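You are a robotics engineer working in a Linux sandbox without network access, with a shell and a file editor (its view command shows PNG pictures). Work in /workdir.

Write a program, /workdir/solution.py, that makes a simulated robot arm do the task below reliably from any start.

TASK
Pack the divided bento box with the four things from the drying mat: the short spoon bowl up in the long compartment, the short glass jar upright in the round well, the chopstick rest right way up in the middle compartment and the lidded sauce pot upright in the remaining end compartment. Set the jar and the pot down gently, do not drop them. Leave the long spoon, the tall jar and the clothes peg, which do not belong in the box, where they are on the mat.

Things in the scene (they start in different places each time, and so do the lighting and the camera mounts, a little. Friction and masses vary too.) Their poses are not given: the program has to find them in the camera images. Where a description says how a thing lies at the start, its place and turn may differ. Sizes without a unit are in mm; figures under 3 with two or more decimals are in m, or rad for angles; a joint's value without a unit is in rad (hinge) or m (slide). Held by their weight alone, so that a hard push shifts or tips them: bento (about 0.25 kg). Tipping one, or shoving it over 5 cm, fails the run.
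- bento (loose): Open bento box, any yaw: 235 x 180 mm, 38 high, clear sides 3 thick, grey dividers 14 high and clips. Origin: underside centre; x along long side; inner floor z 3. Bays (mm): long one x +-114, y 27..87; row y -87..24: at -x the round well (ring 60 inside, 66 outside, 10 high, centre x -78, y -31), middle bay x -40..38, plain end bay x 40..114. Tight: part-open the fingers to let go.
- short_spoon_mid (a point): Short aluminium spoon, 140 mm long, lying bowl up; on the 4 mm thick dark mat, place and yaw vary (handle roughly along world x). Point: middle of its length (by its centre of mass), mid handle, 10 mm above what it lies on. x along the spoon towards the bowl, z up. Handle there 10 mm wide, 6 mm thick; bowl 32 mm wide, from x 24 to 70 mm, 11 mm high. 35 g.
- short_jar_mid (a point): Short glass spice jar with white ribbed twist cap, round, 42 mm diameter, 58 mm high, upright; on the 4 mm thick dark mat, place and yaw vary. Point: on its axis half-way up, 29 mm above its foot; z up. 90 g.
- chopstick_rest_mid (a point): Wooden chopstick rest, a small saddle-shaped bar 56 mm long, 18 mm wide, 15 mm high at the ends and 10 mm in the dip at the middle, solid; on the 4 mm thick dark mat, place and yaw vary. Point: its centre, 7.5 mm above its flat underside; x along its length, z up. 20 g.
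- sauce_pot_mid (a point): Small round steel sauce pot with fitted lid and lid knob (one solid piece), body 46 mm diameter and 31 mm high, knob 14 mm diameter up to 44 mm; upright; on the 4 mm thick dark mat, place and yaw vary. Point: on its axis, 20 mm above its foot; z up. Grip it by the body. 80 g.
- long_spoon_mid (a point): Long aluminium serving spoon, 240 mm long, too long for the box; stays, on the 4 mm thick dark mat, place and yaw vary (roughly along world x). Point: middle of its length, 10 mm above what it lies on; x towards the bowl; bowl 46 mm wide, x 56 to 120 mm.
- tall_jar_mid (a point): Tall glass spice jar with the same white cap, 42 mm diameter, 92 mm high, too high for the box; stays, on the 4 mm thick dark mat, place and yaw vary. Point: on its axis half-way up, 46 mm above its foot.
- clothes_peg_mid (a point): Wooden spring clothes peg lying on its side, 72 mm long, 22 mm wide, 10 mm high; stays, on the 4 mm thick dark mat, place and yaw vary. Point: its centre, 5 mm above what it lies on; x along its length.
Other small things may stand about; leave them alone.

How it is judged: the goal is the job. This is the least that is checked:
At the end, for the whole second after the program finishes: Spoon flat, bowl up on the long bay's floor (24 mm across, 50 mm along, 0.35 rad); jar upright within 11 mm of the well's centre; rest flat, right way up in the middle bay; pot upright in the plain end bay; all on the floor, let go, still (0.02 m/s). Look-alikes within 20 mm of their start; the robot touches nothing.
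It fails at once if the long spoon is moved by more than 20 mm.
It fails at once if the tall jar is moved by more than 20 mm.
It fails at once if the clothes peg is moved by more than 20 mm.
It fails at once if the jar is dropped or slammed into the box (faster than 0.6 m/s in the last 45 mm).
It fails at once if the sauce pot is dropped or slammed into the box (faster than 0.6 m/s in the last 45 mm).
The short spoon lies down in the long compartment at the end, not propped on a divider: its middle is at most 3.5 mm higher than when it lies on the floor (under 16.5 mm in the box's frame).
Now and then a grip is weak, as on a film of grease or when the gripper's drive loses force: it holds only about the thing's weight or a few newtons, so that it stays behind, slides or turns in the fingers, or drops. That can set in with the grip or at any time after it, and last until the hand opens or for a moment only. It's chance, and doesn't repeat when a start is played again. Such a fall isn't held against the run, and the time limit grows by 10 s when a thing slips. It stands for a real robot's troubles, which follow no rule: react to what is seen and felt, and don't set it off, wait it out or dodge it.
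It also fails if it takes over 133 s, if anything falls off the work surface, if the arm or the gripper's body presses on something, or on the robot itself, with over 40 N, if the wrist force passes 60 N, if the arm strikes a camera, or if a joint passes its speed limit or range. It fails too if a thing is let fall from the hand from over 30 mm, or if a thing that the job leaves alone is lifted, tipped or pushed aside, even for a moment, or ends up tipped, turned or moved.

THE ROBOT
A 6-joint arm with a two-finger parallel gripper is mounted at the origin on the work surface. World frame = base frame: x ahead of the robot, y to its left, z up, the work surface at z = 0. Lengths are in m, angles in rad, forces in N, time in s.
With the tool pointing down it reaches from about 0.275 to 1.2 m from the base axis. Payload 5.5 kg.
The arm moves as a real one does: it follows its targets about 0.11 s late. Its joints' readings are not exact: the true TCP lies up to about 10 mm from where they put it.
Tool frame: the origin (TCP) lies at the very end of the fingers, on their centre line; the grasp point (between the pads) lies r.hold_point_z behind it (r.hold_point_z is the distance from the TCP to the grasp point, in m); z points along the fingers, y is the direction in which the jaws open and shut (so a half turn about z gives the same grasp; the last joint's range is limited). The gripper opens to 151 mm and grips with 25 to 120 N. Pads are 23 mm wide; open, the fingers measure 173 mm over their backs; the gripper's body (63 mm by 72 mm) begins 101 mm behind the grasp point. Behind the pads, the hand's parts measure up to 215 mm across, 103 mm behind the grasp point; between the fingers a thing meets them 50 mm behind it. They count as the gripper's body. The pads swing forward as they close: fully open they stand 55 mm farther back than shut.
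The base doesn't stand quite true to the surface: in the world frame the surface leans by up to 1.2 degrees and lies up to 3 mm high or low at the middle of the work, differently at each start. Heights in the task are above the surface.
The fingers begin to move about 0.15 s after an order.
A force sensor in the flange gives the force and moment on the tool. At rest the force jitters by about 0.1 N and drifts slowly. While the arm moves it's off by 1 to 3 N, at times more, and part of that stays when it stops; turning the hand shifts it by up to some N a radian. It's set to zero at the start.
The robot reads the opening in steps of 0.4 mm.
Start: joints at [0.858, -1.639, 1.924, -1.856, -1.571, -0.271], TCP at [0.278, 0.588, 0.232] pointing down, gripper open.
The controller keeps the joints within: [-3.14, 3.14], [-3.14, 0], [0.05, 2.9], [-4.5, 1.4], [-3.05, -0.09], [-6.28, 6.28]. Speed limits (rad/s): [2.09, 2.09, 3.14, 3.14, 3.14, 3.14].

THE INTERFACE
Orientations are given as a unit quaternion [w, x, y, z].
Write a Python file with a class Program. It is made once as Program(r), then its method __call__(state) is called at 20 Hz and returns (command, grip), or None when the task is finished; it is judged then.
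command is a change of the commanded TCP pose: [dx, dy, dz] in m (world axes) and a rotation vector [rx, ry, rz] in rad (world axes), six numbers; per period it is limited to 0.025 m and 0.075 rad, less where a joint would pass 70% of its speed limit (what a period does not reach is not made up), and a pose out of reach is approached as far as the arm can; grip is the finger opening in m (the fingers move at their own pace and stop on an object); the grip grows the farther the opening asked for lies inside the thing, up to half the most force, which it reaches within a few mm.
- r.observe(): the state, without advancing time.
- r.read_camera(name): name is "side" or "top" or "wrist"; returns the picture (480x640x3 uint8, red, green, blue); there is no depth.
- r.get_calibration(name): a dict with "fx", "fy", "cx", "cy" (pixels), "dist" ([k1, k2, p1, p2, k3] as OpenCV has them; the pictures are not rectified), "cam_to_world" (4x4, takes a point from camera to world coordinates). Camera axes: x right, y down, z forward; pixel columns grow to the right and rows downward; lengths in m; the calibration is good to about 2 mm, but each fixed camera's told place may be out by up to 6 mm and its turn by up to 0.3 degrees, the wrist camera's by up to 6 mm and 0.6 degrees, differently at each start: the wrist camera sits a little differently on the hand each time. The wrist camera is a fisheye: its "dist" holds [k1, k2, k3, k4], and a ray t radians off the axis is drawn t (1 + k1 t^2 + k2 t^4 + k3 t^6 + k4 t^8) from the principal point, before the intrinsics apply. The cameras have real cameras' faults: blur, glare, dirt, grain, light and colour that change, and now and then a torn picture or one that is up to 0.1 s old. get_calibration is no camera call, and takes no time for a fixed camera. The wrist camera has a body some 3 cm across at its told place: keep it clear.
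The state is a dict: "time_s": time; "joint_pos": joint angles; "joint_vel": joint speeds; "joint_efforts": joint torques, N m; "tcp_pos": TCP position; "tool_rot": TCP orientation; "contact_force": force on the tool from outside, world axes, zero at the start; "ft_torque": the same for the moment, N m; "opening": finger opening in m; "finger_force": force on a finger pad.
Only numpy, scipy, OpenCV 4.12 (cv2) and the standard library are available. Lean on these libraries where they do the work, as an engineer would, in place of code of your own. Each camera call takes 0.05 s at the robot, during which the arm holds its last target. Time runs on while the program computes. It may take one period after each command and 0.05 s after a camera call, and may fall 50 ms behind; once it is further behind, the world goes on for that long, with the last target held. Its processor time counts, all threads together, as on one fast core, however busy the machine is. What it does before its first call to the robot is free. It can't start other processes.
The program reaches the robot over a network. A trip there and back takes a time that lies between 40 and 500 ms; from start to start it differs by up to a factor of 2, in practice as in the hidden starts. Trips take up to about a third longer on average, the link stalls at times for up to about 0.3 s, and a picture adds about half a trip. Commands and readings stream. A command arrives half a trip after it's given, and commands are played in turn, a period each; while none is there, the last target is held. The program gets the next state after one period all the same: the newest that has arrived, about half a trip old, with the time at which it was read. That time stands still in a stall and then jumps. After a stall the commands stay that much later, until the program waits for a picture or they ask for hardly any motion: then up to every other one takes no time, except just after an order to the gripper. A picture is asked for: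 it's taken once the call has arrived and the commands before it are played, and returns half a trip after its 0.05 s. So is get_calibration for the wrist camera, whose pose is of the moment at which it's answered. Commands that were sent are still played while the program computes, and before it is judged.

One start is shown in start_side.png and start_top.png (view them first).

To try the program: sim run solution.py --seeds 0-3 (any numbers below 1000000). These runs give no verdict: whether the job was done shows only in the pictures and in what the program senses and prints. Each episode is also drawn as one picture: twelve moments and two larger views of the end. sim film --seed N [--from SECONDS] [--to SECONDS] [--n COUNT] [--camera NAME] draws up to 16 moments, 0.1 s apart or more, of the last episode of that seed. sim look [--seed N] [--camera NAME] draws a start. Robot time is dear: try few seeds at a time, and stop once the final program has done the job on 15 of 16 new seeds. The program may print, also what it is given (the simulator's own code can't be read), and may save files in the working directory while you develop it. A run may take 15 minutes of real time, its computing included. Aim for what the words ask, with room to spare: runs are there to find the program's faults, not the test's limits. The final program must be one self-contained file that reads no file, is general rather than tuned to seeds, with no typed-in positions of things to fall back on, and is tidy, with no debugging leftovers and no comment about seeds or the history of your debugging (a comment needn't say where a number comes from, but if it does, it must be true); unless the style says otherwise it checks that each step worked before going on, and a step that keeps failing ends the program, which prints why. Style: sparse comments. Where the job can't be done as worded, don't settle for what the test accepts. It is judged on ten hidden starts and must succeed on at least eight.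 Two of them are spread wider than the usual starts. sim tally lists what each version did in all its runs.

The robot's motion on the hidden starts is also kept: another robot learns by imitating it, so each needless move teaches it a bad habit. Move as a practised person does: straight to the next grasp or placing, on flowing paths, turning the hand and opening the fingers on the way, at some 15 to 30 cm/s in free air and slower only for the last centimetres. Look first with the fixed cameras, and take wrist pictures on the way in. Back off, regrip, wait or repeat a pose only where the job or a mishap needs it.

```bash
cd /workdir; ls -la; sim --help; nproc; python3 -c "import cv2,scipy,numpy;print(cv2.__version__,scipy.__version__,numpy.__version__)"; pip list 2>/dev/null
```

View /workdir/start_side.png

View /workdir/start_top.png

```text
total 668
drwxr-xr-x  3 agent agent   4096 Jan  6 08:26 .
drwxr-xr-x 23 root  root    4096 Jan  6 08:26 ..
drwxr-xr-x  2 agent agent   4096 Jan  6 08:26 pics
-rw-r--r--  1 agent agent 295995 Jan  1  1970 start_side.png
-rw-r--r--  1 agent agent 372027 Jan  1  1970 start_top.png
usage: sim [-h] {run,look,film,tally} ...

positional arguments:
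  {run,look,film,tally}

options:
  -h, --help            show this help message and exit
4
4.12.0 1.16.1 2.3.5
```

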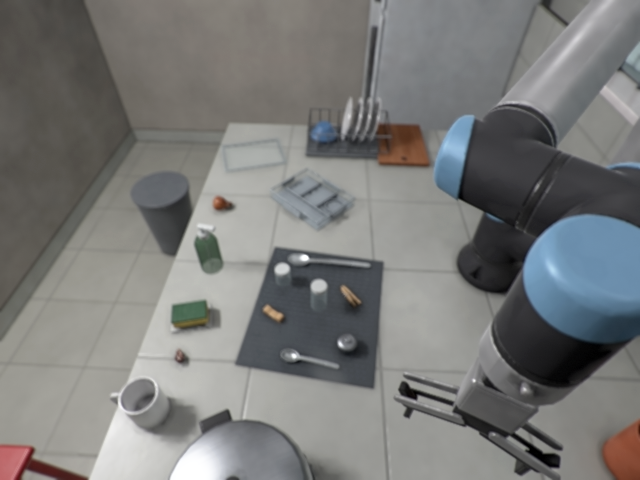

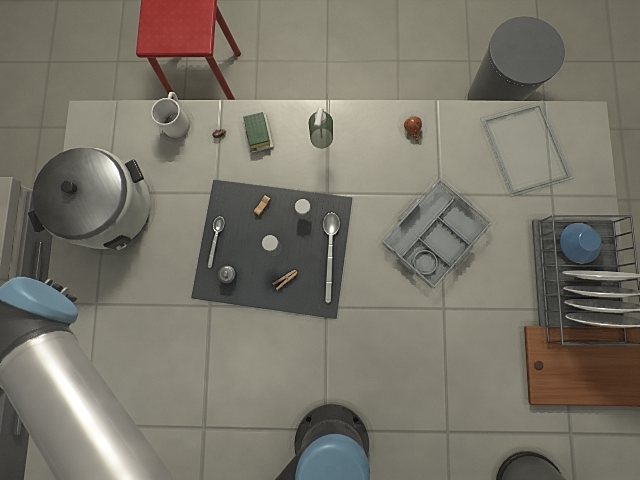

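```bash
cd /workdir; for c in run look film tally; do sim $c --help; done; ls pics; for s in 1 2 3; do sim look --seed $s; done; ls pics
```

```text
usage: sim run [-h] [--seeds SEEDS] [--film] program

positional arguments:
  program

options:
  -h, --help     show this help message and exit
  --seeds SEEDS
  --film
usage: sim look [-h] [--seed SEED] [--camera CAMERA]

options:
  -h, --help       show this help message and exit
  --seed SEED
  --camera CAMERA
usage: sim film [-h] [--seed SEED] [--from START] [--to STOP] [--n N]
                [--camera CAMERA]

options:
  -h, --help       show this help message and exit
  --seed SEED
  --from START
  --to STOP
  --n N
  --camera CAMERA
usage: sim tally [-h] [program]

positional arguments:
  program

options:
  -h, --help  show this help message and exit
picture: /workdir/pics/look_1.png
picture: /workdir/pics/look_2.png
picture: /workdir/pics/look_3.png
look_1.png
look_2.png
look_3.png
```

View /workdir/pics/look_1.png

View /workdir/pics/look_2.png

View /workdir/pics/look_3.png

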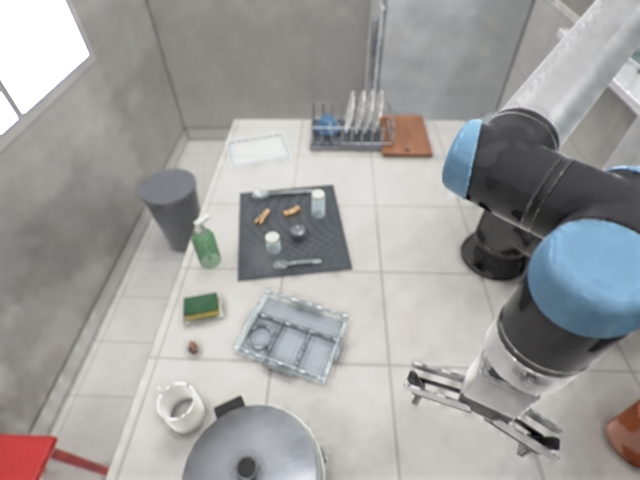

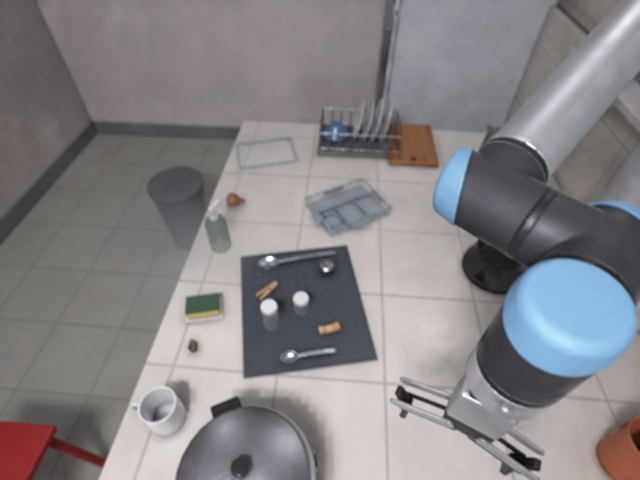

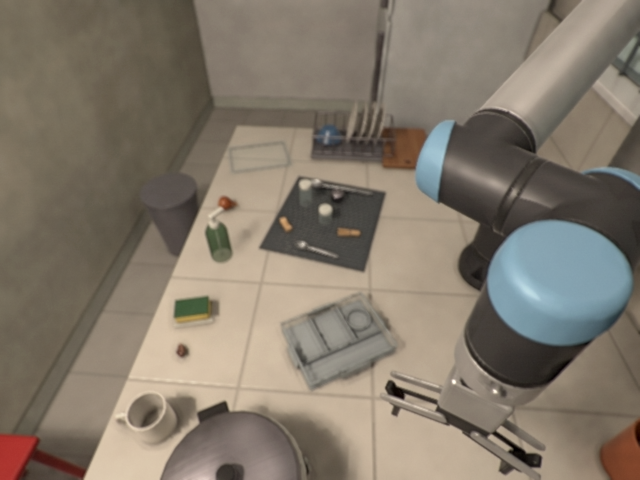

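```bash
mkdir -p /workdir/dev /workdir/data; cd /workdir; cat > dev/probe.py <<'E'
import numpy as np, cv2, pickle, time
from scipy.spatial.transform import Rotation as Rot
class Program:
    def __init__(s,r):
        s.r=r; s.g=s.run(); s.rec=[]; s.log=[]
    def __call__(s,st):
        s.st=st; s.log.append(st)
        return next(s.g,None)
    def snap(s,n):
        t0=s.r.observe()['time_s']
        im=s.r.read_camera(n); t1=s.r.observe()['time_s'];c=s.r.get_calibration(n); o=s.r.observe()
        print(n,t0,t1,o['time_s'])
        s.rec.append((n,im,c,o))
    def go(s,p,R,g,T):
        n=int(T/0.05); dp=np.array(p)-s.p; dr=(R*s.R.inv()).as_rotvec(); u0=0
        for i in range(1,n+1):
            u=i/n; u=u*u*(3-2*u)
            yield np.r_[dp,dr]*(u-u0),g
            u0=u
        s.p=np.array(p); s.R=R
        for i in range(12): yield np.zeros(6),g
    def run(s):
        print(s.st, s.r.hold_point_z, [a for a in dir(s.r) if a[0]!='_'])
        s.p=np.array(s.st['tcp_pos']); s.R=Rot.from_quat(s.st['tool_rot'],scalar_first=True)
        print(s.R.as_matrix())
        for n in ['top','side','wrist']:
            s.snap(n); print(s.rec[-1][2])
        R=s.R
        yield from s.go([0.5,0.17,0.25],R,0.15,2)
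        s.snap('wrist');s.snap('top');s.snap('side')
        yield from s.go([0.5,0.17,0.13],R,0.06,1)
        s.snap('wrist');s.snap('top');s.snap('side')
        yield from s.go([0.5,-0.25,0.16],R,0.0,2)
        s.snap('wrist');s.snap('top');s.snap('side')
        pickle.dump((s.rec,s.log),open('data/probe.pkl','wb'))
E
time sim run dev/probe.py --seeds 0
```

```text
seed 0: ran (10.41 s)
  peaks (forces smoothed over 0.04 s; joint_speed as a share of its limit): {'wrist_N': 1.16, 'joint_speed': 0.33}
  printed:
    {'time_s': 0.0, 'joint_pos': array([ 0.85799853, -1.63870072,  1.92420283, -1.8562996 , -1.57080129,
           -0.27100401]), 'joint_vel': array([ 8.57802994e-04, -6.63863112e-04, -2.18160010e-03, -3.14389664e-04,
           -1.87886300e-03,  8.53173959e-05]), 'joint_efforts': array([-4.71533743e-02, -4.14728704e+01, -4.69175297e+01, -4.45796218e+00,
           -4.10286368e-02,  2.50838349e-03]), 'tcp_pos': array([0.27793065, 0.58759936, 0.23200938]), 'tool_rot': array([2.20815511e-06, 8.44855524e-01, 5.34994527e-01, 1.27450391e-06]), 'contact_force': array([0., 0., 0.]), 'ft_torque': array([-3.37365866e-05, -4.74684552e-04,  2.87141622e-04]), 'finger_force': 0.0, 'opening': 0.15092999999999998} 0.018 ['Unreachable', 'get_calibration', 'hold_point_z', 'observe', 'read_camera']
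    [[ 4.27561711e-01  9.03986163e-01  4.51624514e-06]
     [ 9.03986163e-01 -4.27561711e-01 -2.36743885e-06]
     [-2.09158462e-07  5.09484932e-06 -1.00000000e+00]]
    top 0.0 0.1333 0.1333
    {'fx': 432.1133333333333, 'fy': 431.56666666666666, 'cx': 324.15333333333336, 'cy': 239.78666666666666, 'dist': array([-0.0562 ,  0.06441,  0.0006 ,  0.00081, -0.02084]), 'cam_to_world': array([[-0.00729383, -0.98206367,  0.18840844,  0.31640823],
           [-0.99992956,  0.0089271 ,  0.00782166, -0.01578643],
           [-0.00936331, -0.18833812, -0.98205961,  1.18482762],
           [ 0.        ,  0.        ,  0.        ,  1.        ]])}
    side 0.1333 0.3 0.3
    {'fx': 390.11, 'fy': 389.63, 'cx': 318.37, 'cy': 241.48, 'dist': array([-5.351e-02,  6.217e-02,  3.000e-05,  8.800e-04, -2.040e-02]), 'cam_to_world': array([[-0.99714919, -0.06452543,  0.03911482,  0.48757225],
           [-0.07400413,  0.73513387, -0.6738706 ,  0.76430331],
           [ 0.01472716, -0.67484417, -0.73781329,  0.90335891],
           [ 0.        ,  0.        ,  0.        ,  1.        ]])}
    wrist 0.3 0.4667 0.5417
    {'fx': 247.42800000000003, 'fy': 247.496, 'cx': 318.264, 'cy': 241.052, 'dist': array([-2.369e-02,  2.620e-03, -2.030e-03,  9.000e-05]), 'cam_to_world': array([[ 9.03966965e-01, -4.02219896e-01, -1.45130569e-01,
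             3.03729766e-01],
           [-4.27602232e-01, -8.50117362e-01, -3.07338254e-01,
             6.77698510e-01],
           [ 2.39543876e-04,  3.39881784e-01, -9.40468136e-01,
             4.54782479e-01],
           [ 0.00000000e+00,  0.00000000e+00,  0.00000000e+00,
             1.00000000e+00]])}
    wrist 3.1333 3.3 3.3833
    top 3.3833 3.5417 3.5417
    side 3.5417 3.7083 3.7083
    wrist 5.3083 5.4833 5.5583
    top 5.5583 5.725 5.725
    side 5.725 5.8833 5.8833
    wrist 8.4917 8.6583 8.7417
    top 8.7417 8.9083 8.9083
    side 8.9083 9.075 9.075
seed 0 drawn, picture: /workdir/pics/film_1_0.png
1 run

real	0m21.876s
user	0m0.035s
sys	0m0.000s
```

```bash
cd /workdir; cat > dev/v.py <<'E'
import pickle,cv2,numpy as np
from scipy.spatial.transform import Rotation as Rot
np.set_printoptions(precision=4,suppress=True)
rec,log=pickle.load(open('data/probe.pkl','rb'))
w=[r for r in rec if r[0]=='wrist']
for n,im,c,o in w:
    R=Rot.from_quat(o['tool_rot'],scalar_first=True).as_matrix();T=np.eye(4);T[:3,:3]=R;T[:3,3]=o['tcp_pos']
    print(np.linalg.inv(T)@c['cam_to_world'],o['opening'],o['tcp_pos'])
cv2.imwrite('pics/a.png',np.vstack([np.hstack([w[0][1],w[1][1]]),np.hstack([w[2][1],w[3][1]])])[...,::-1])
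t=[r for r in rec if r[0]=='top'];s=[r for r in rec if r[0]=='side']
cv2.imwrite('pics/b.png',np.vstack([np.hstack([t[2][1],t[3][1]]),np.hstack([s[2][1],s[3][1]])])[...,::-1])
cv2.imwrite('pics/c.png',cv2.resize(t[0][1][160:330,180:510],None,fx=4,fy=4,interpolation=cv2.INTER_CUBIC)[...,::-1])
for o in log[::2]: print(round(o['time_s'],3),o['tcp_pos'],round(o['opening'],4),o['contact_force'],o['finger_force'])
E
python3 dev/v.py
```

View /workdir/pics/a.png

View /workdir/pics/b.png

View /workdir/pics/c.png

View /workdir/pics/film_1_0.png

```text
[[-0.     -0.9405 -0.3399  0.0925]
 [ 1.     -0.0001  0.0002 -0.0152]
 [-0.0002 -0.3399  0.9405 -0.2228]
 [ 0.      0.      0.      1.    ]] 0.15092999999999998 [0.2779 0.5876 0.232 ]
[[-0.     -0.9405 -0.3399  0.0925]
 [ 1.     -0.0001  0.0002 -0.0152]
 [-0.0002 -0.3399  0.9405 -0.2228]
 [ 0.      0.      0.      1.    ]] 0.15015599999999998 [0.5  0.17 0.25]
[[-0.     -0.9405 -0.3399  0.0925]
 [ 1.     -0.0001  0.0002 -0.0152]
 [-0.0002 -0.3399  0.9405 -0.2228]
 [ 0.      0.      0.      1.    ]] 0.059985 [0.5  0.17 0.13]
[[-0.     -0.9405 -0.3399  0.0925]
 [ 1.     -0.0001  0.0002 -0.0152]
 [-0.0002 -0.3399  0.9405 -0.2228]
 [ 0.      0.      0.      1.    ]] 0.0 [ 0.5  -0.25  0.16]
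0.0 [0.2779 0.5876 0.232 ] 0.1509 [0. 0. 0.] 0.0
0.642 [0.2779 0.5876 0.232 ] 0.1509 [-0.1259  0.0602  0.0608] 0.0
0.742 [0.2784 0.5867 0.232 ] 0.1509 [-0.5657  1.0675 -0.5519] 0.0
0.842 [0.2809 0.5821 0.2322] 0.1502 [-0.8716  1.1    -0.1108] 0.0
0.942 [0.286  0.5724 0.2326] 0.1502 [-0.9762  0.4487 -0.4866] 0.0
1.042 [0.2938 0.5579 0.2332] 0.1502 [-1.1219  1.6973  0.041 ] 0.0
1.142 [0.3039 0.5392 0.2341] 0.1502 [-0.5615  1.4614 -0.4016] 0.0
1.242 [0.3159 0.5168 0.2351] 0.1502 [-1.4506  1.6137 -0.2764] 0.0
1.333 [0.3282 0.4937 0.2362] 0.1502 [-1.4342  1.0882 -0.4512] 0.0
1.442 [0.3443 0.4638 0.2375] 0.1502 [-0.0551  0.049  -0.3193] 0.0
1.542 [0.36   0.4343 0.2387] 0.1502 [-0.8059  1.1012 -0.5352] 0.0
1.633 [0.375  0.4063 0.24  ] 0.1502 [-0.1448  0.3204  0.5264] 0.0
1.733 [0.3915 0.3752 0.2413] 0.1502 [ 0.5801  1.0603 -0.5612] 0.0
1.833 [0.408  0.3442 0.2426] 0.1502 [-0.5881  0.8348 -0.3942] 0.0
1.942 [0.4254 0.3114 0.244 ] 0.1502 [ 0.6184  0.4782 -0.506 ] 0.0
2.042 [0.4407 0.2826 0.2452] 0.1502 [ 0.4986  0.4665 -0.7009] 0.0
2.142 [0.4549 0.2557 0.2464] 0.1502 [-0.4736  0.7866 -0.4642] 0.0
2.242 [0.4677 0.2314 0.2474] 0.1502 [ 0.1392 -0.3688  0.0874] 0.0
2.333 [0.478  0.2121 0.2482] 0.1502 [ 0.2493  0.688  -0.6838] 0.0
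2.442 [0.4878 0.1933 0.249 ] 0.1502 [ 0.1231  0.3134 -0.7483] 0.0
2.533 [0.494  0.1816 0.2495] 0.1502 [-1.2349 -0.3898  0.3528] 0.0
2.642 [0.4984 0.1732 0.2499] 0.1502 [ 0.6101 -0.4692 -0.3259] 0.0
2.742 [0.4997 0.1706 0.25  ] 0.1502 [-0.4203  0.1383 -0.812 ] 0.0
2.842 [0.5    0.1701 0.25  ] 0.1502 [-0.4339  0.2735 -0.4802] 0.0
2.942 [0.5  0.17 0.25] 0.1502 [-0.2676  0.4351 -0.445 ] 0.0
3.042 [0.5  0.17 0.25] 0.1502 [-0.5255  0.4687 -0.4951] 0.0
3.133 [0.5  0.17 0.25] 0.1502 [-0.4986  0.5212 -0.5959] 0.0
3.817 [0.5  0.17 0.25] 0.1502 [-0.3082  0.549  -0.3795] 0.0
3.917 [0.5001 0.17   0.2491] 0.1502 [-0.4404  0.6995  0.1662] 0.0
4.008 [0.5003 0.17   0.2449] 0.1436 [-0.3101  0.9788  0.9798] 0.0
4.117 [0.5002 0.17   0.2343] 0.1293 [ 0.4165 -0.5968  0.9313] 0.0
4.217 [0.5003 0.17   0.2204] 0.1126 [ 0.6027 -0.1405  1.1115] 0.0
4.317 [0.5003 0.17   0.204 ] 0.0929 [-0.6013  0.6295  0.0367] 0.0
4.417 [0.5002 0.17   0.1864] 0.0759 [-0.6252  0.8602 -0.1733] 0.0
4.517 [0.5001 0.17   0.169 ] 0.0608 [-0.4016  0.1097 -0.3995] 0.0
4.608 [0.5    0.17   0.1546] 0.06 [-0.803   0.6853 -0.3506] 0.0
4.708 [0.4999 0.17   0.1419] 0.06 [-0.1621 -0.0749  0.1504] 0.0
4.817 [0.4998 0.17   0.1333] 0.06 [-0.2254  0.113  -1.1332] 0.0
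4.908 [0.4997 0.17   0.1306] 0.06 [-0.1252  0.1927 -0.6107] 0.0
5.017 [0.4999 0.17   0.13  ] 0.06 [-0.6172  0.268  -0.3134] 0.0
5.108 [0.5  0.17 0.13] 0.06 [-0.5877  0.1562 -0.021 ] 0.0
5.208 [0.5  0.17 0.13] 0.06 [-0.5662  0.2094 -0.2248] 0.0
5.308 [0.5  0.17 0.13] 0.06 [-0.5961  0.207  -0.2396] 0.0
5.983 [0.5  0.17 0.13] 0.06 [-0.7314  0.1973 -0.1328] 0.0
6.092 [0.5    0.1691 0.1301] 0.06 [-0.2251  1.3838 -0.8443] 0.0
6.192 [0.5    0.1644 0.1304] 0.0495 [-0.0231  0.8248 -0.3839] 0.0
6.283 [0.5    0.1557 0.131 ] 0.0352 [-0.8407  1.5267 -0.5714] 0.0
6.392 [0.5001 0.1401 0.1321] 0.0178 [-0.2085  0.8112 -0.5785] 0.0
6.483 [0.5001 0.123  0.1334] 0.0031 [-0.7337  0.8322 -0.07  ] 0.0
6.592 [0.5002 0.0988 0.1351] 0.0 [-0.5082  0.7215 -0.515 ] 0.0
6.692 [0.5003 0.0733 0.1369] 0.0 [ 1.3831  1.219  -0.1102] 0.0
6.783 [0.5004 0.0478 0.1388] 0.0 [-0.914   0.1914 -0.2107] 0.0
6.892 [0.5004 0.0157 0.141 ] 0.0 [-0.4446  0.4597  1.3159] 0.0
6.983 [ 0.5005 -0.0124  0.1431] -0.0 [-0.3242  0.8213 -0.3052] 0.0
7.092 [ 0.5005 -0.0463  0.1455] 0.0 [-0.9768  1.267   0.4226] 0.0
7.192 [ 0.5005 -0.0775  0.1477] 0.0 [-0.271   1.0587  0.1851] 0.0
7.292 [ 0.5005 -0.1079  0.1499] 0.0 [-1.2495 -0.3489 -0.6846] 0.0
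7.383 [ 0.5004 -0.1346  0.1518] 0.0 [ 0.1557  0.2013 -0.0787] 0.0
7.492 [ 0.5004 -0.1639  0.1539] 0.0 [-0.5436  1.0913  0.9895] 0.0
7.592 [ 0.5003 -0.1883  0.1557] 0.0 [-0.1814  0.2501 -0.4548] 0.0
7.692 [ 0.5002 -0.2094  0.1572] -0.0 [-0.401   0.2072  0.1117] 0.0
7.792 [ 0.5001 -0.2267  0.1584] 0.0 [-0.1524  0.3159  0.0255] 0.0
7.883 [ 0.5001 -0.2385  0.1592] 0.0 [-0.4232 -0.0356  0.5351] 0.0
7.983 [ 0.5001 -0.2464  0.1598] 0.0 [-0.6058 -0.6908  0.1498] 0.0
8.083 [ 0.5    -0.2493  0.1599] 0.0 [0.2532 0.7079 0.0207] 0.0
8.192 [ 0.5    -0.2499  0.16  ] 0.0 [0.126  0.8667 0.2148] 0.0
8.292 [ 0.5  -0.25  0.16] 0.0 [-0.0784  0.8836  0.065 ] 0.0
8.392 [ 0.5  -0.25  0.16] -0.0 [-0.1947  0.6568  0.2048] 0.0
8.492 [ 0.5  -0.25  0.16] 0.0 [0.0392 0.7409 0.0679] 0.0
```

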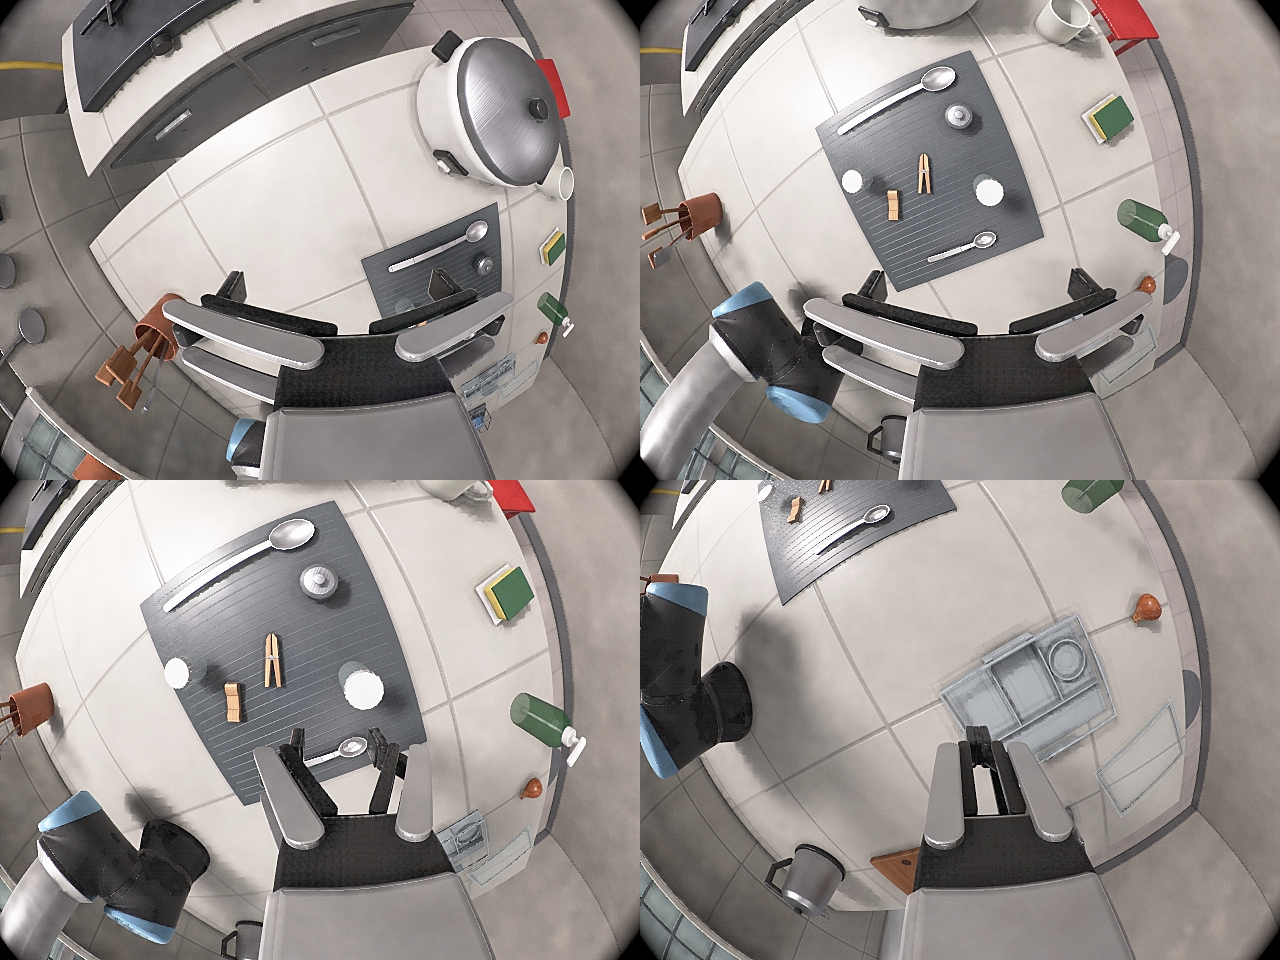

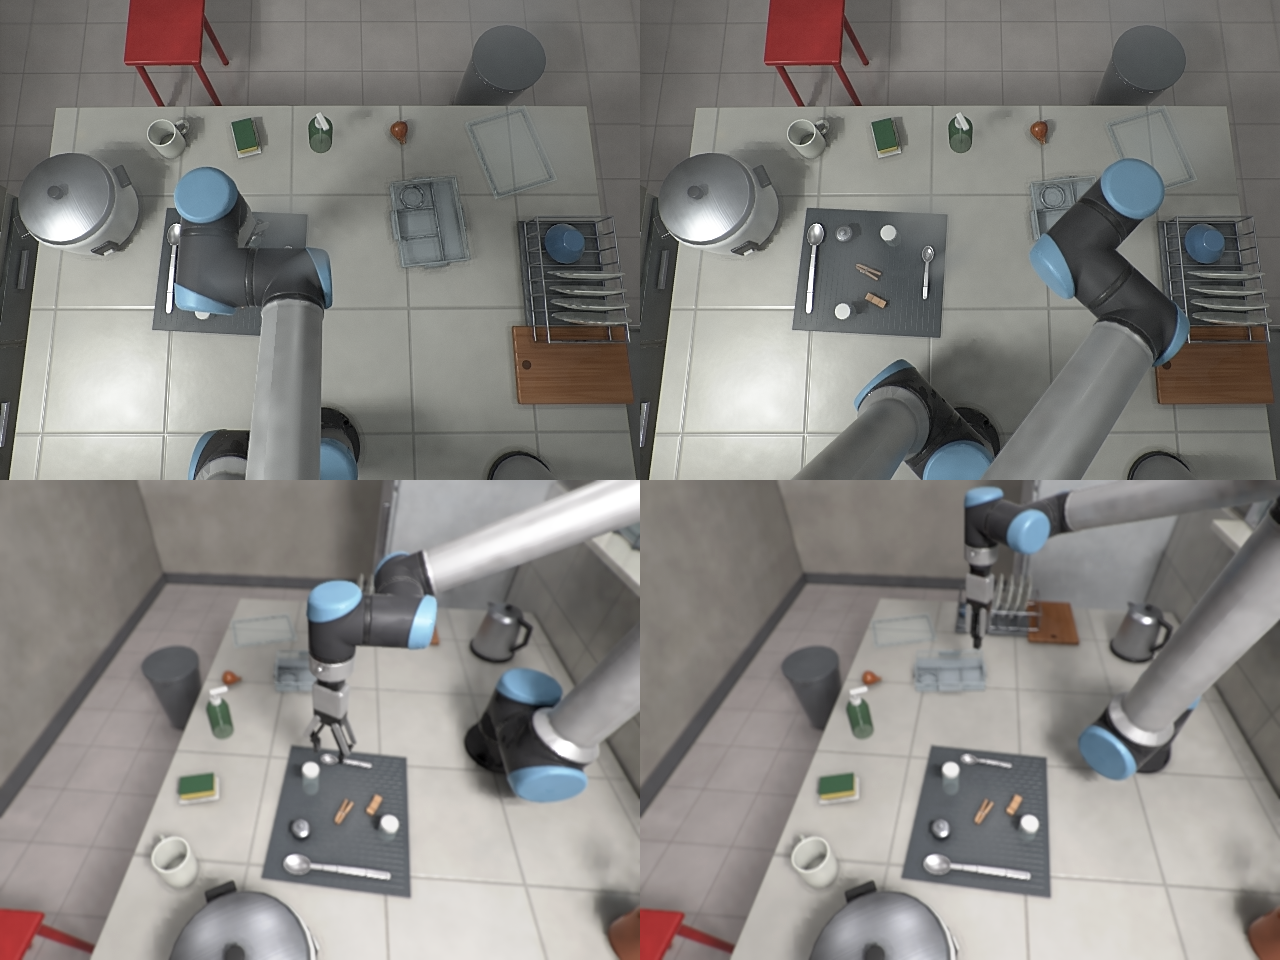

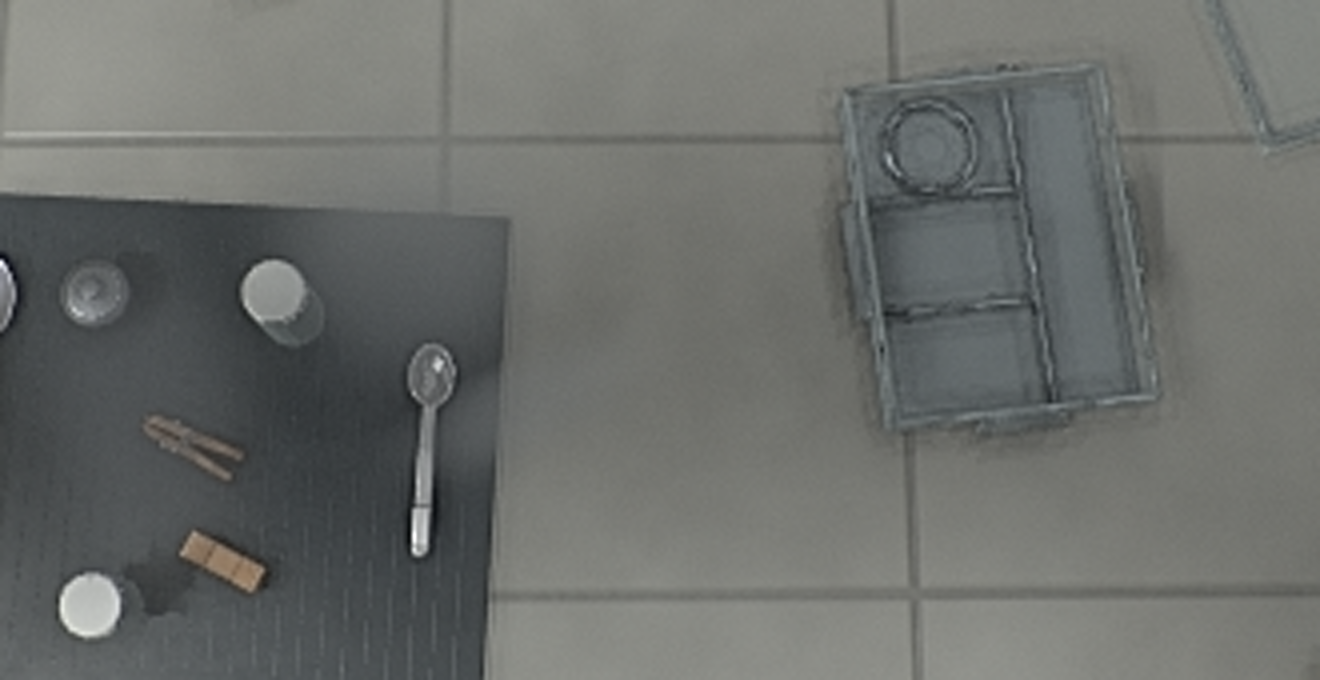

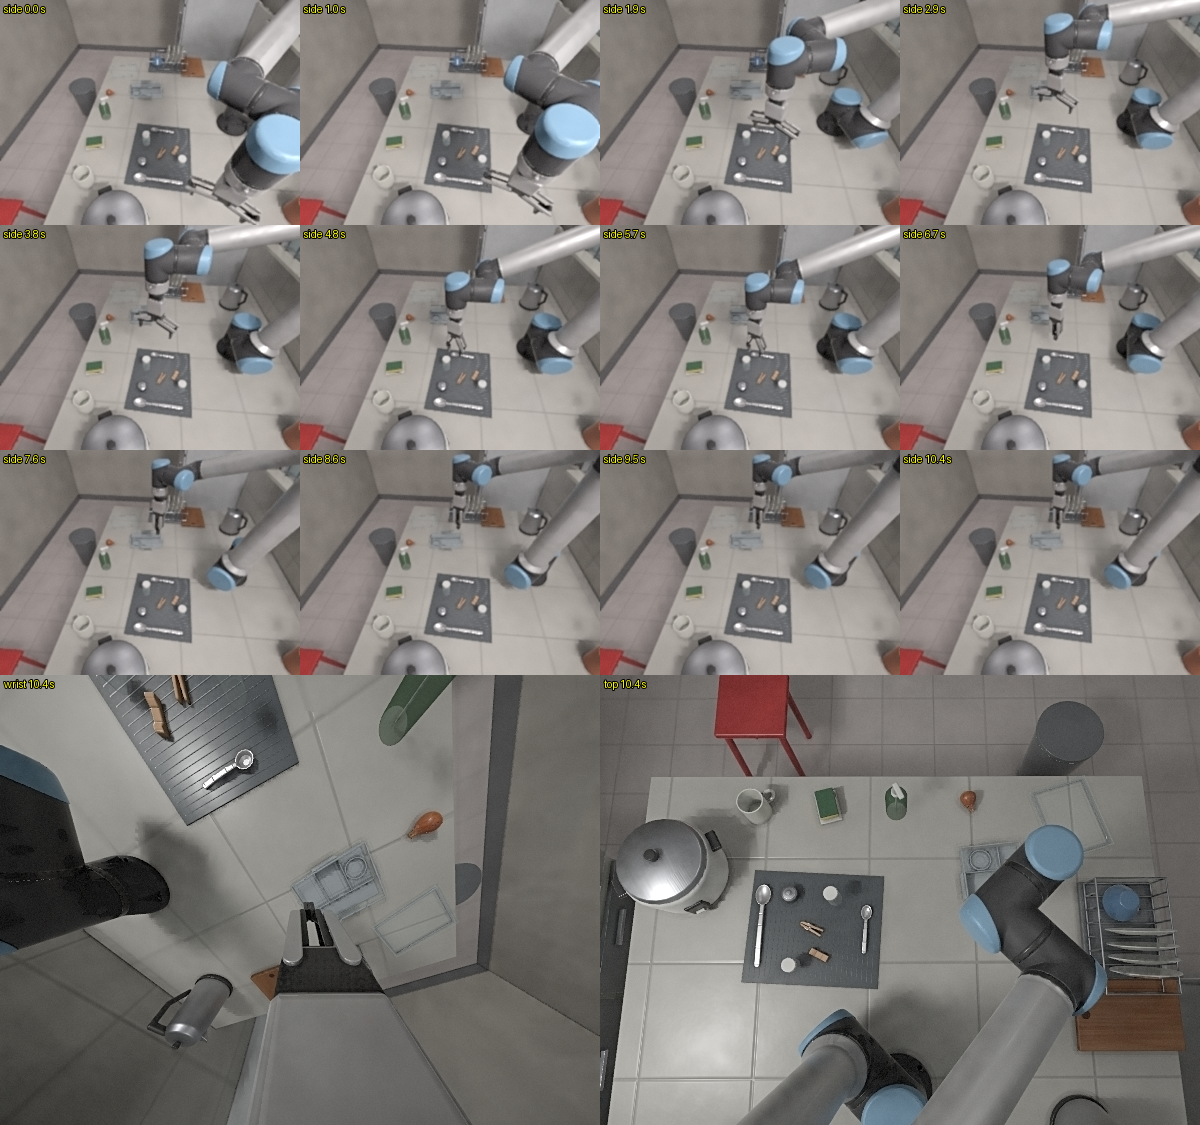

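```bash
cd /workdir; cat > dev/still.py <<'E'
import numpy as np, pickle
class Program:
    def __init__(s,r): s.r=r
    def __call__(s,st):
        rec=[]
        for n in ['top','side','wrist','top']:
            im=s.r.read_camera(n); rec.append((n,im,s.r.get_calibration(n),s.r.observe()))
        tag='%05d'%(abs(rec[0][2]['cam_to_world'][0,3])*1e7%1e5)
        print('TAG',tag,[round(r[3]['time_s'],2) for r in rec])
        pickle.dump(rec,open(f'data/still_{tag}.pkl','wb'))
E
time sim run dev/still.py --seeds 0-19 > dev/still.log; grep -E "TAG|ran" dev/still.log
python3 - <<'E'
import re,os
s=open('/workdir/dev/still.log').read()
for seed,tag in re.findall(r'seed (\d+): ran.*?TAG (\d+)',s,re.S): os.rename(f'/workdir/data/still_{tag}.pkl',f'/workdir/data/s{int(seed):02d}.pkl')
E
cat > dev/v.py <<'E'
import pickle,cv2,numpy as np,glob
from scipy.spatial.transform import Rotation as Rot
np.set_printoptions(precision=4,suppress=True,linewidth=200)
T_=[];W=[]
for f in sorted(glob.glob('data/s??.pkl')):
    rec=pickle.load(open(f,'rb'))
    n,im,c,o=rec[2]
    R=Rot.from_quat(o['tool_rot'],scalar_first=True).as_matrix();T=np.eye(4);T[:3,:3]=R;T[:3,3]=o['tcp_pos']
    X=np.linalg.inv(T)@c['cam_to_world']
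    print(f,X[:3,3],Rot.from_matrix(X[:3,:3]).as_euler('zxy',degrees=True),c['fx'],c['cx'],c['cy'],rec[0][2]['cam_to_world'][:3,3],o['tcp_pos'])
    T_.append(rec[0][1][110:370,110:560]);W.append(im[230:480,120:570])
g=lambda L:np.vstack([np.hstack(L[i:i+4]) for i in range(0,20,4)])[...,::-1]
cv2.imwrite('pics/a.png',g(T_));cv2.imwrite('pics/b.png',g(W))
E
python3 dev/v.py
```

View /workdir/pics/a.png

View /workdir/pics/b.png

```text
seed 0: ran (2.04 s)
    TAG 64082 [0.13, 0.3, 0.54, 0.71]
seed 1: ran (1.84 s)
    TAG 75800 [0.1, 0.23, 0.4, 0.52]
seed 2: ran (1.89 s)
    TAG 46140 [0.11, 0.24, 0.42, 0.57]
seed 3: ran (1.81 s)
    TAG 90090 [0.1, 0.22, 0.38, 0.49]
seed 4: ran (1.8 s)
    TAG 43518 [0.1, 0.21, 0.37, 0.48]
seed 5: ran (1.9 s)
    TAG 98148 [0.11, 0.25, 0.44, 0.57]
seed 6: ran (1.99 s)
    TAG 33344 [0.12, 0.28, 0.5, 0.66]
seed 7: ran (1.93 s)
    TAG 55841 [0.12, 0.26, 0.46, 0.61]
seed 8: ran (1.79 s)
    TAG 72798 [0.1, 0.21, 0.37, 0.47]
seed 9: ran (1.83 s)
    TAG 51172 [0.1, 0.22, 0.39, 0.51]
seed 10: ran (1.88 s)
    TAG 18880 [0.1, 0.23, 0.42, 0.56]
seed 11: ran (1.79 s)
    TAG 60413 [0.1, 0.21, 0.37, 0.47]
seed 12: ran (2.02 s)
    TAG 12693 [0.13, 0.29, 0.53, 0.69]
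seed 13: ran (1.78 s)
    TAG 76258 [0.09, 0.21, 0.36, 0.47]
seed 14: ran (1.93 s)
    TAG 85735 [0.12, 0.25, 0.47, 0.61]
seed 15: ran (1.84 s)
    TAG 15941 [0.1, 0.23, 0.39, 0.52]
seed 16: ran (1.86 s)
    TAG 16823 [0.1, 0.23, 0.41, 0.53]
seed 17: ran (1.92 s)
    TAG 12192 [0.12, 0.25, 0.45, 0.59]
seed 18: ran (1.79 s)
    TAG 89444 [0.09, 0.21, 0.37, 0.47]
seed 19: ran (1.96 s)
    TAG 78542 [0.12, 0.26, 0.47, 0.62]
data/s00.pkl [ 0.0925 -0.0152 -0.2228] [ 90.0068  -0.0118 -19.8698] 247.42800000000003 318.264 241.052 [ 0.3164 -0.0158  1.1848] [0.2779 0.5876 0.232 ]
data/s01.pkl [ 0.0925 -0.0152 -0.2228] [ 90.0068  -0.0117 -19.8697] 247.42800000000003 318.264 241.052 [0.3176 0.009  1.2074] [0.2779 0.5876 0.232 ]
data/s02.pkl [ 0.0925 -0.0152 -0.2228] [ 90.0067  -0.012  -19.8696] 247.42800000000003 318.264 241.052 [0.3046 0.0073 1.2096] [0.2779 0.5876 0.232 ]
data/s03.pkl [ 0.0925 -0.0152 -0.2228] [ 90.007   -0.0119 -19.8698] 247.42800000000003 318.264 241.052 [0.299  0.0012 1.2029] [0.2779 0.5876 0.232 ]
data/s04.pkl [ 0.0925 -0.0152 -0.2228] [ 90.0068  -0.012  -19.8699] 247.42800000000003 318.264 241.052 [ 0.3144 -0.0004  1.2106] [0.2779 0.5876 0.232 ]
data/s05.pkl [ 0.0925 -0.0152 -0.2228] [ 90.0067  -0.0119 -19.8699] 247.42800000000003 318.264 241.052 [ 0.3098 -0.0016  1.193 ] [0.2779 0.5876 0.232 ]
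data/s06.pkl [ 0.0925 -0.0152 -0.2228] [ 90.007   -0.0118 -19.8698] 247.42800000000003 318.264 241.052 [ 0.3533 -0.0112  1.201 ] [0.2779 0.5876 0.232 ]
data/s07.pkl [ 0.0925 -0.0152 -0.2228] [ 90.007   -0.0117 -19.8696] 247.42800000000003 318.264 241.052 [ 0.2856 -0.0205  1.1857] [0.2779 0.5876 0.232 ]
data/s08.pkl [ 0.0925 -0.0152 -0.2228] [ 90.0067  -0.0118 -19.8697] 247.42800000000003 318.264 241.052 [0.3373 0.0181 1.2014] [0.2779 0.5876 0.232 ]
data/s09.pkl [ 0.0925 -0.0152 -0.2228] [ 90.0068  -0.0117 -19.8695] 247.42800000000003 318.264 241.052 [0.3251 0.0159 1.21  ] [0.2779 0.5876 0.232 ]
data/s10.pkl [ 0.0925 -0.0152 -0.2228] [ 90.0067  -0.0117 -19.8697] 247.42800000000003 318.264 241.052 [ 0.3519 -0.0091  1.2163] [0.2779 0.5876 0.232 ]
data/s11.pkl [ 0.0925 -0.0152 -0.2228] [ 90.0068  -0.0118 -19.8696] 247.42800000000003 318.264 241.052 [0.296  0.0078 1.2094] [0.2779 0.5876 0.232 ]
data/s12.pkl [ 0.0925 -0.0152 -0.2228] [ 90.0069  -0.0117 -19.8698] 247.42800000000003 318.264 241.052 [0.3013 0.0279 1.1939] [0.2779 0.5876 0.232 ]
data/s13.pkl [ 0.0925 -0.0152 -0.2228] [ 90.0067  -0.0119 -19.8695] 247.42800000000003 318.264 241.052 [ 0.3476 -0.0018  1.2119] [0.2779 0.5876 0.232 ]
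data/s14.pkl [ 0.0925 -0.0152 -0.2228] [ 90.007   -0.0118 -19.8696] 247.42800000000003 318.264 241.052 [0.3186 0.0165 1.1988] [0.2779 0.5876 0.232 ]
data/s15.pkl [ 0.0925 -0.0152 -0.2228] [ 90.007   -0.0117 -19.8698] 247.42800000000003 318.264 241.052 [ 0.3016 -0.0066  1.2053] [0.2779 0.5876 0.232 ]
data/s16.pkl [ 0.0925 -0.0152 -0.2228] [ 90.0067  -0.0119 -19.8697] 247.42800000000003 318.264 241.052 [ 0.3117 -0.0036  1.2084] [0.2779 0.5876 0.232 ]
data/s17.pkl [ 0.0925 -0.0152 -0.2228] [ 90.0069  -0.0118 -19.8697] 247.42800000000003 318.264 241.052 [0.3312 0.0009 1.1938] [0.2779 0.5876 0.232 ]
data/s18.pkl [ 0.0925 -0.0152 -0.2228] [ 90.0068  -0.0118 -19.8699] 247.42800000000003 318.264 241.052 [ 0.2989 -0.0134  1.2032] [0.2779 0.5876 0.232 ]
data/s19.pkl [ 0.0925 -0.0152 -0.2228] [ 90.0069  -0.0118 -19.8697] 247.42800000000003 318.264 241.052 [ 0.3179 -0.0123  1.2015] [0.2779 0.5876 0.232 ]

real	0m38.572s
user	0m0.024s
sys	0m0.016s
```

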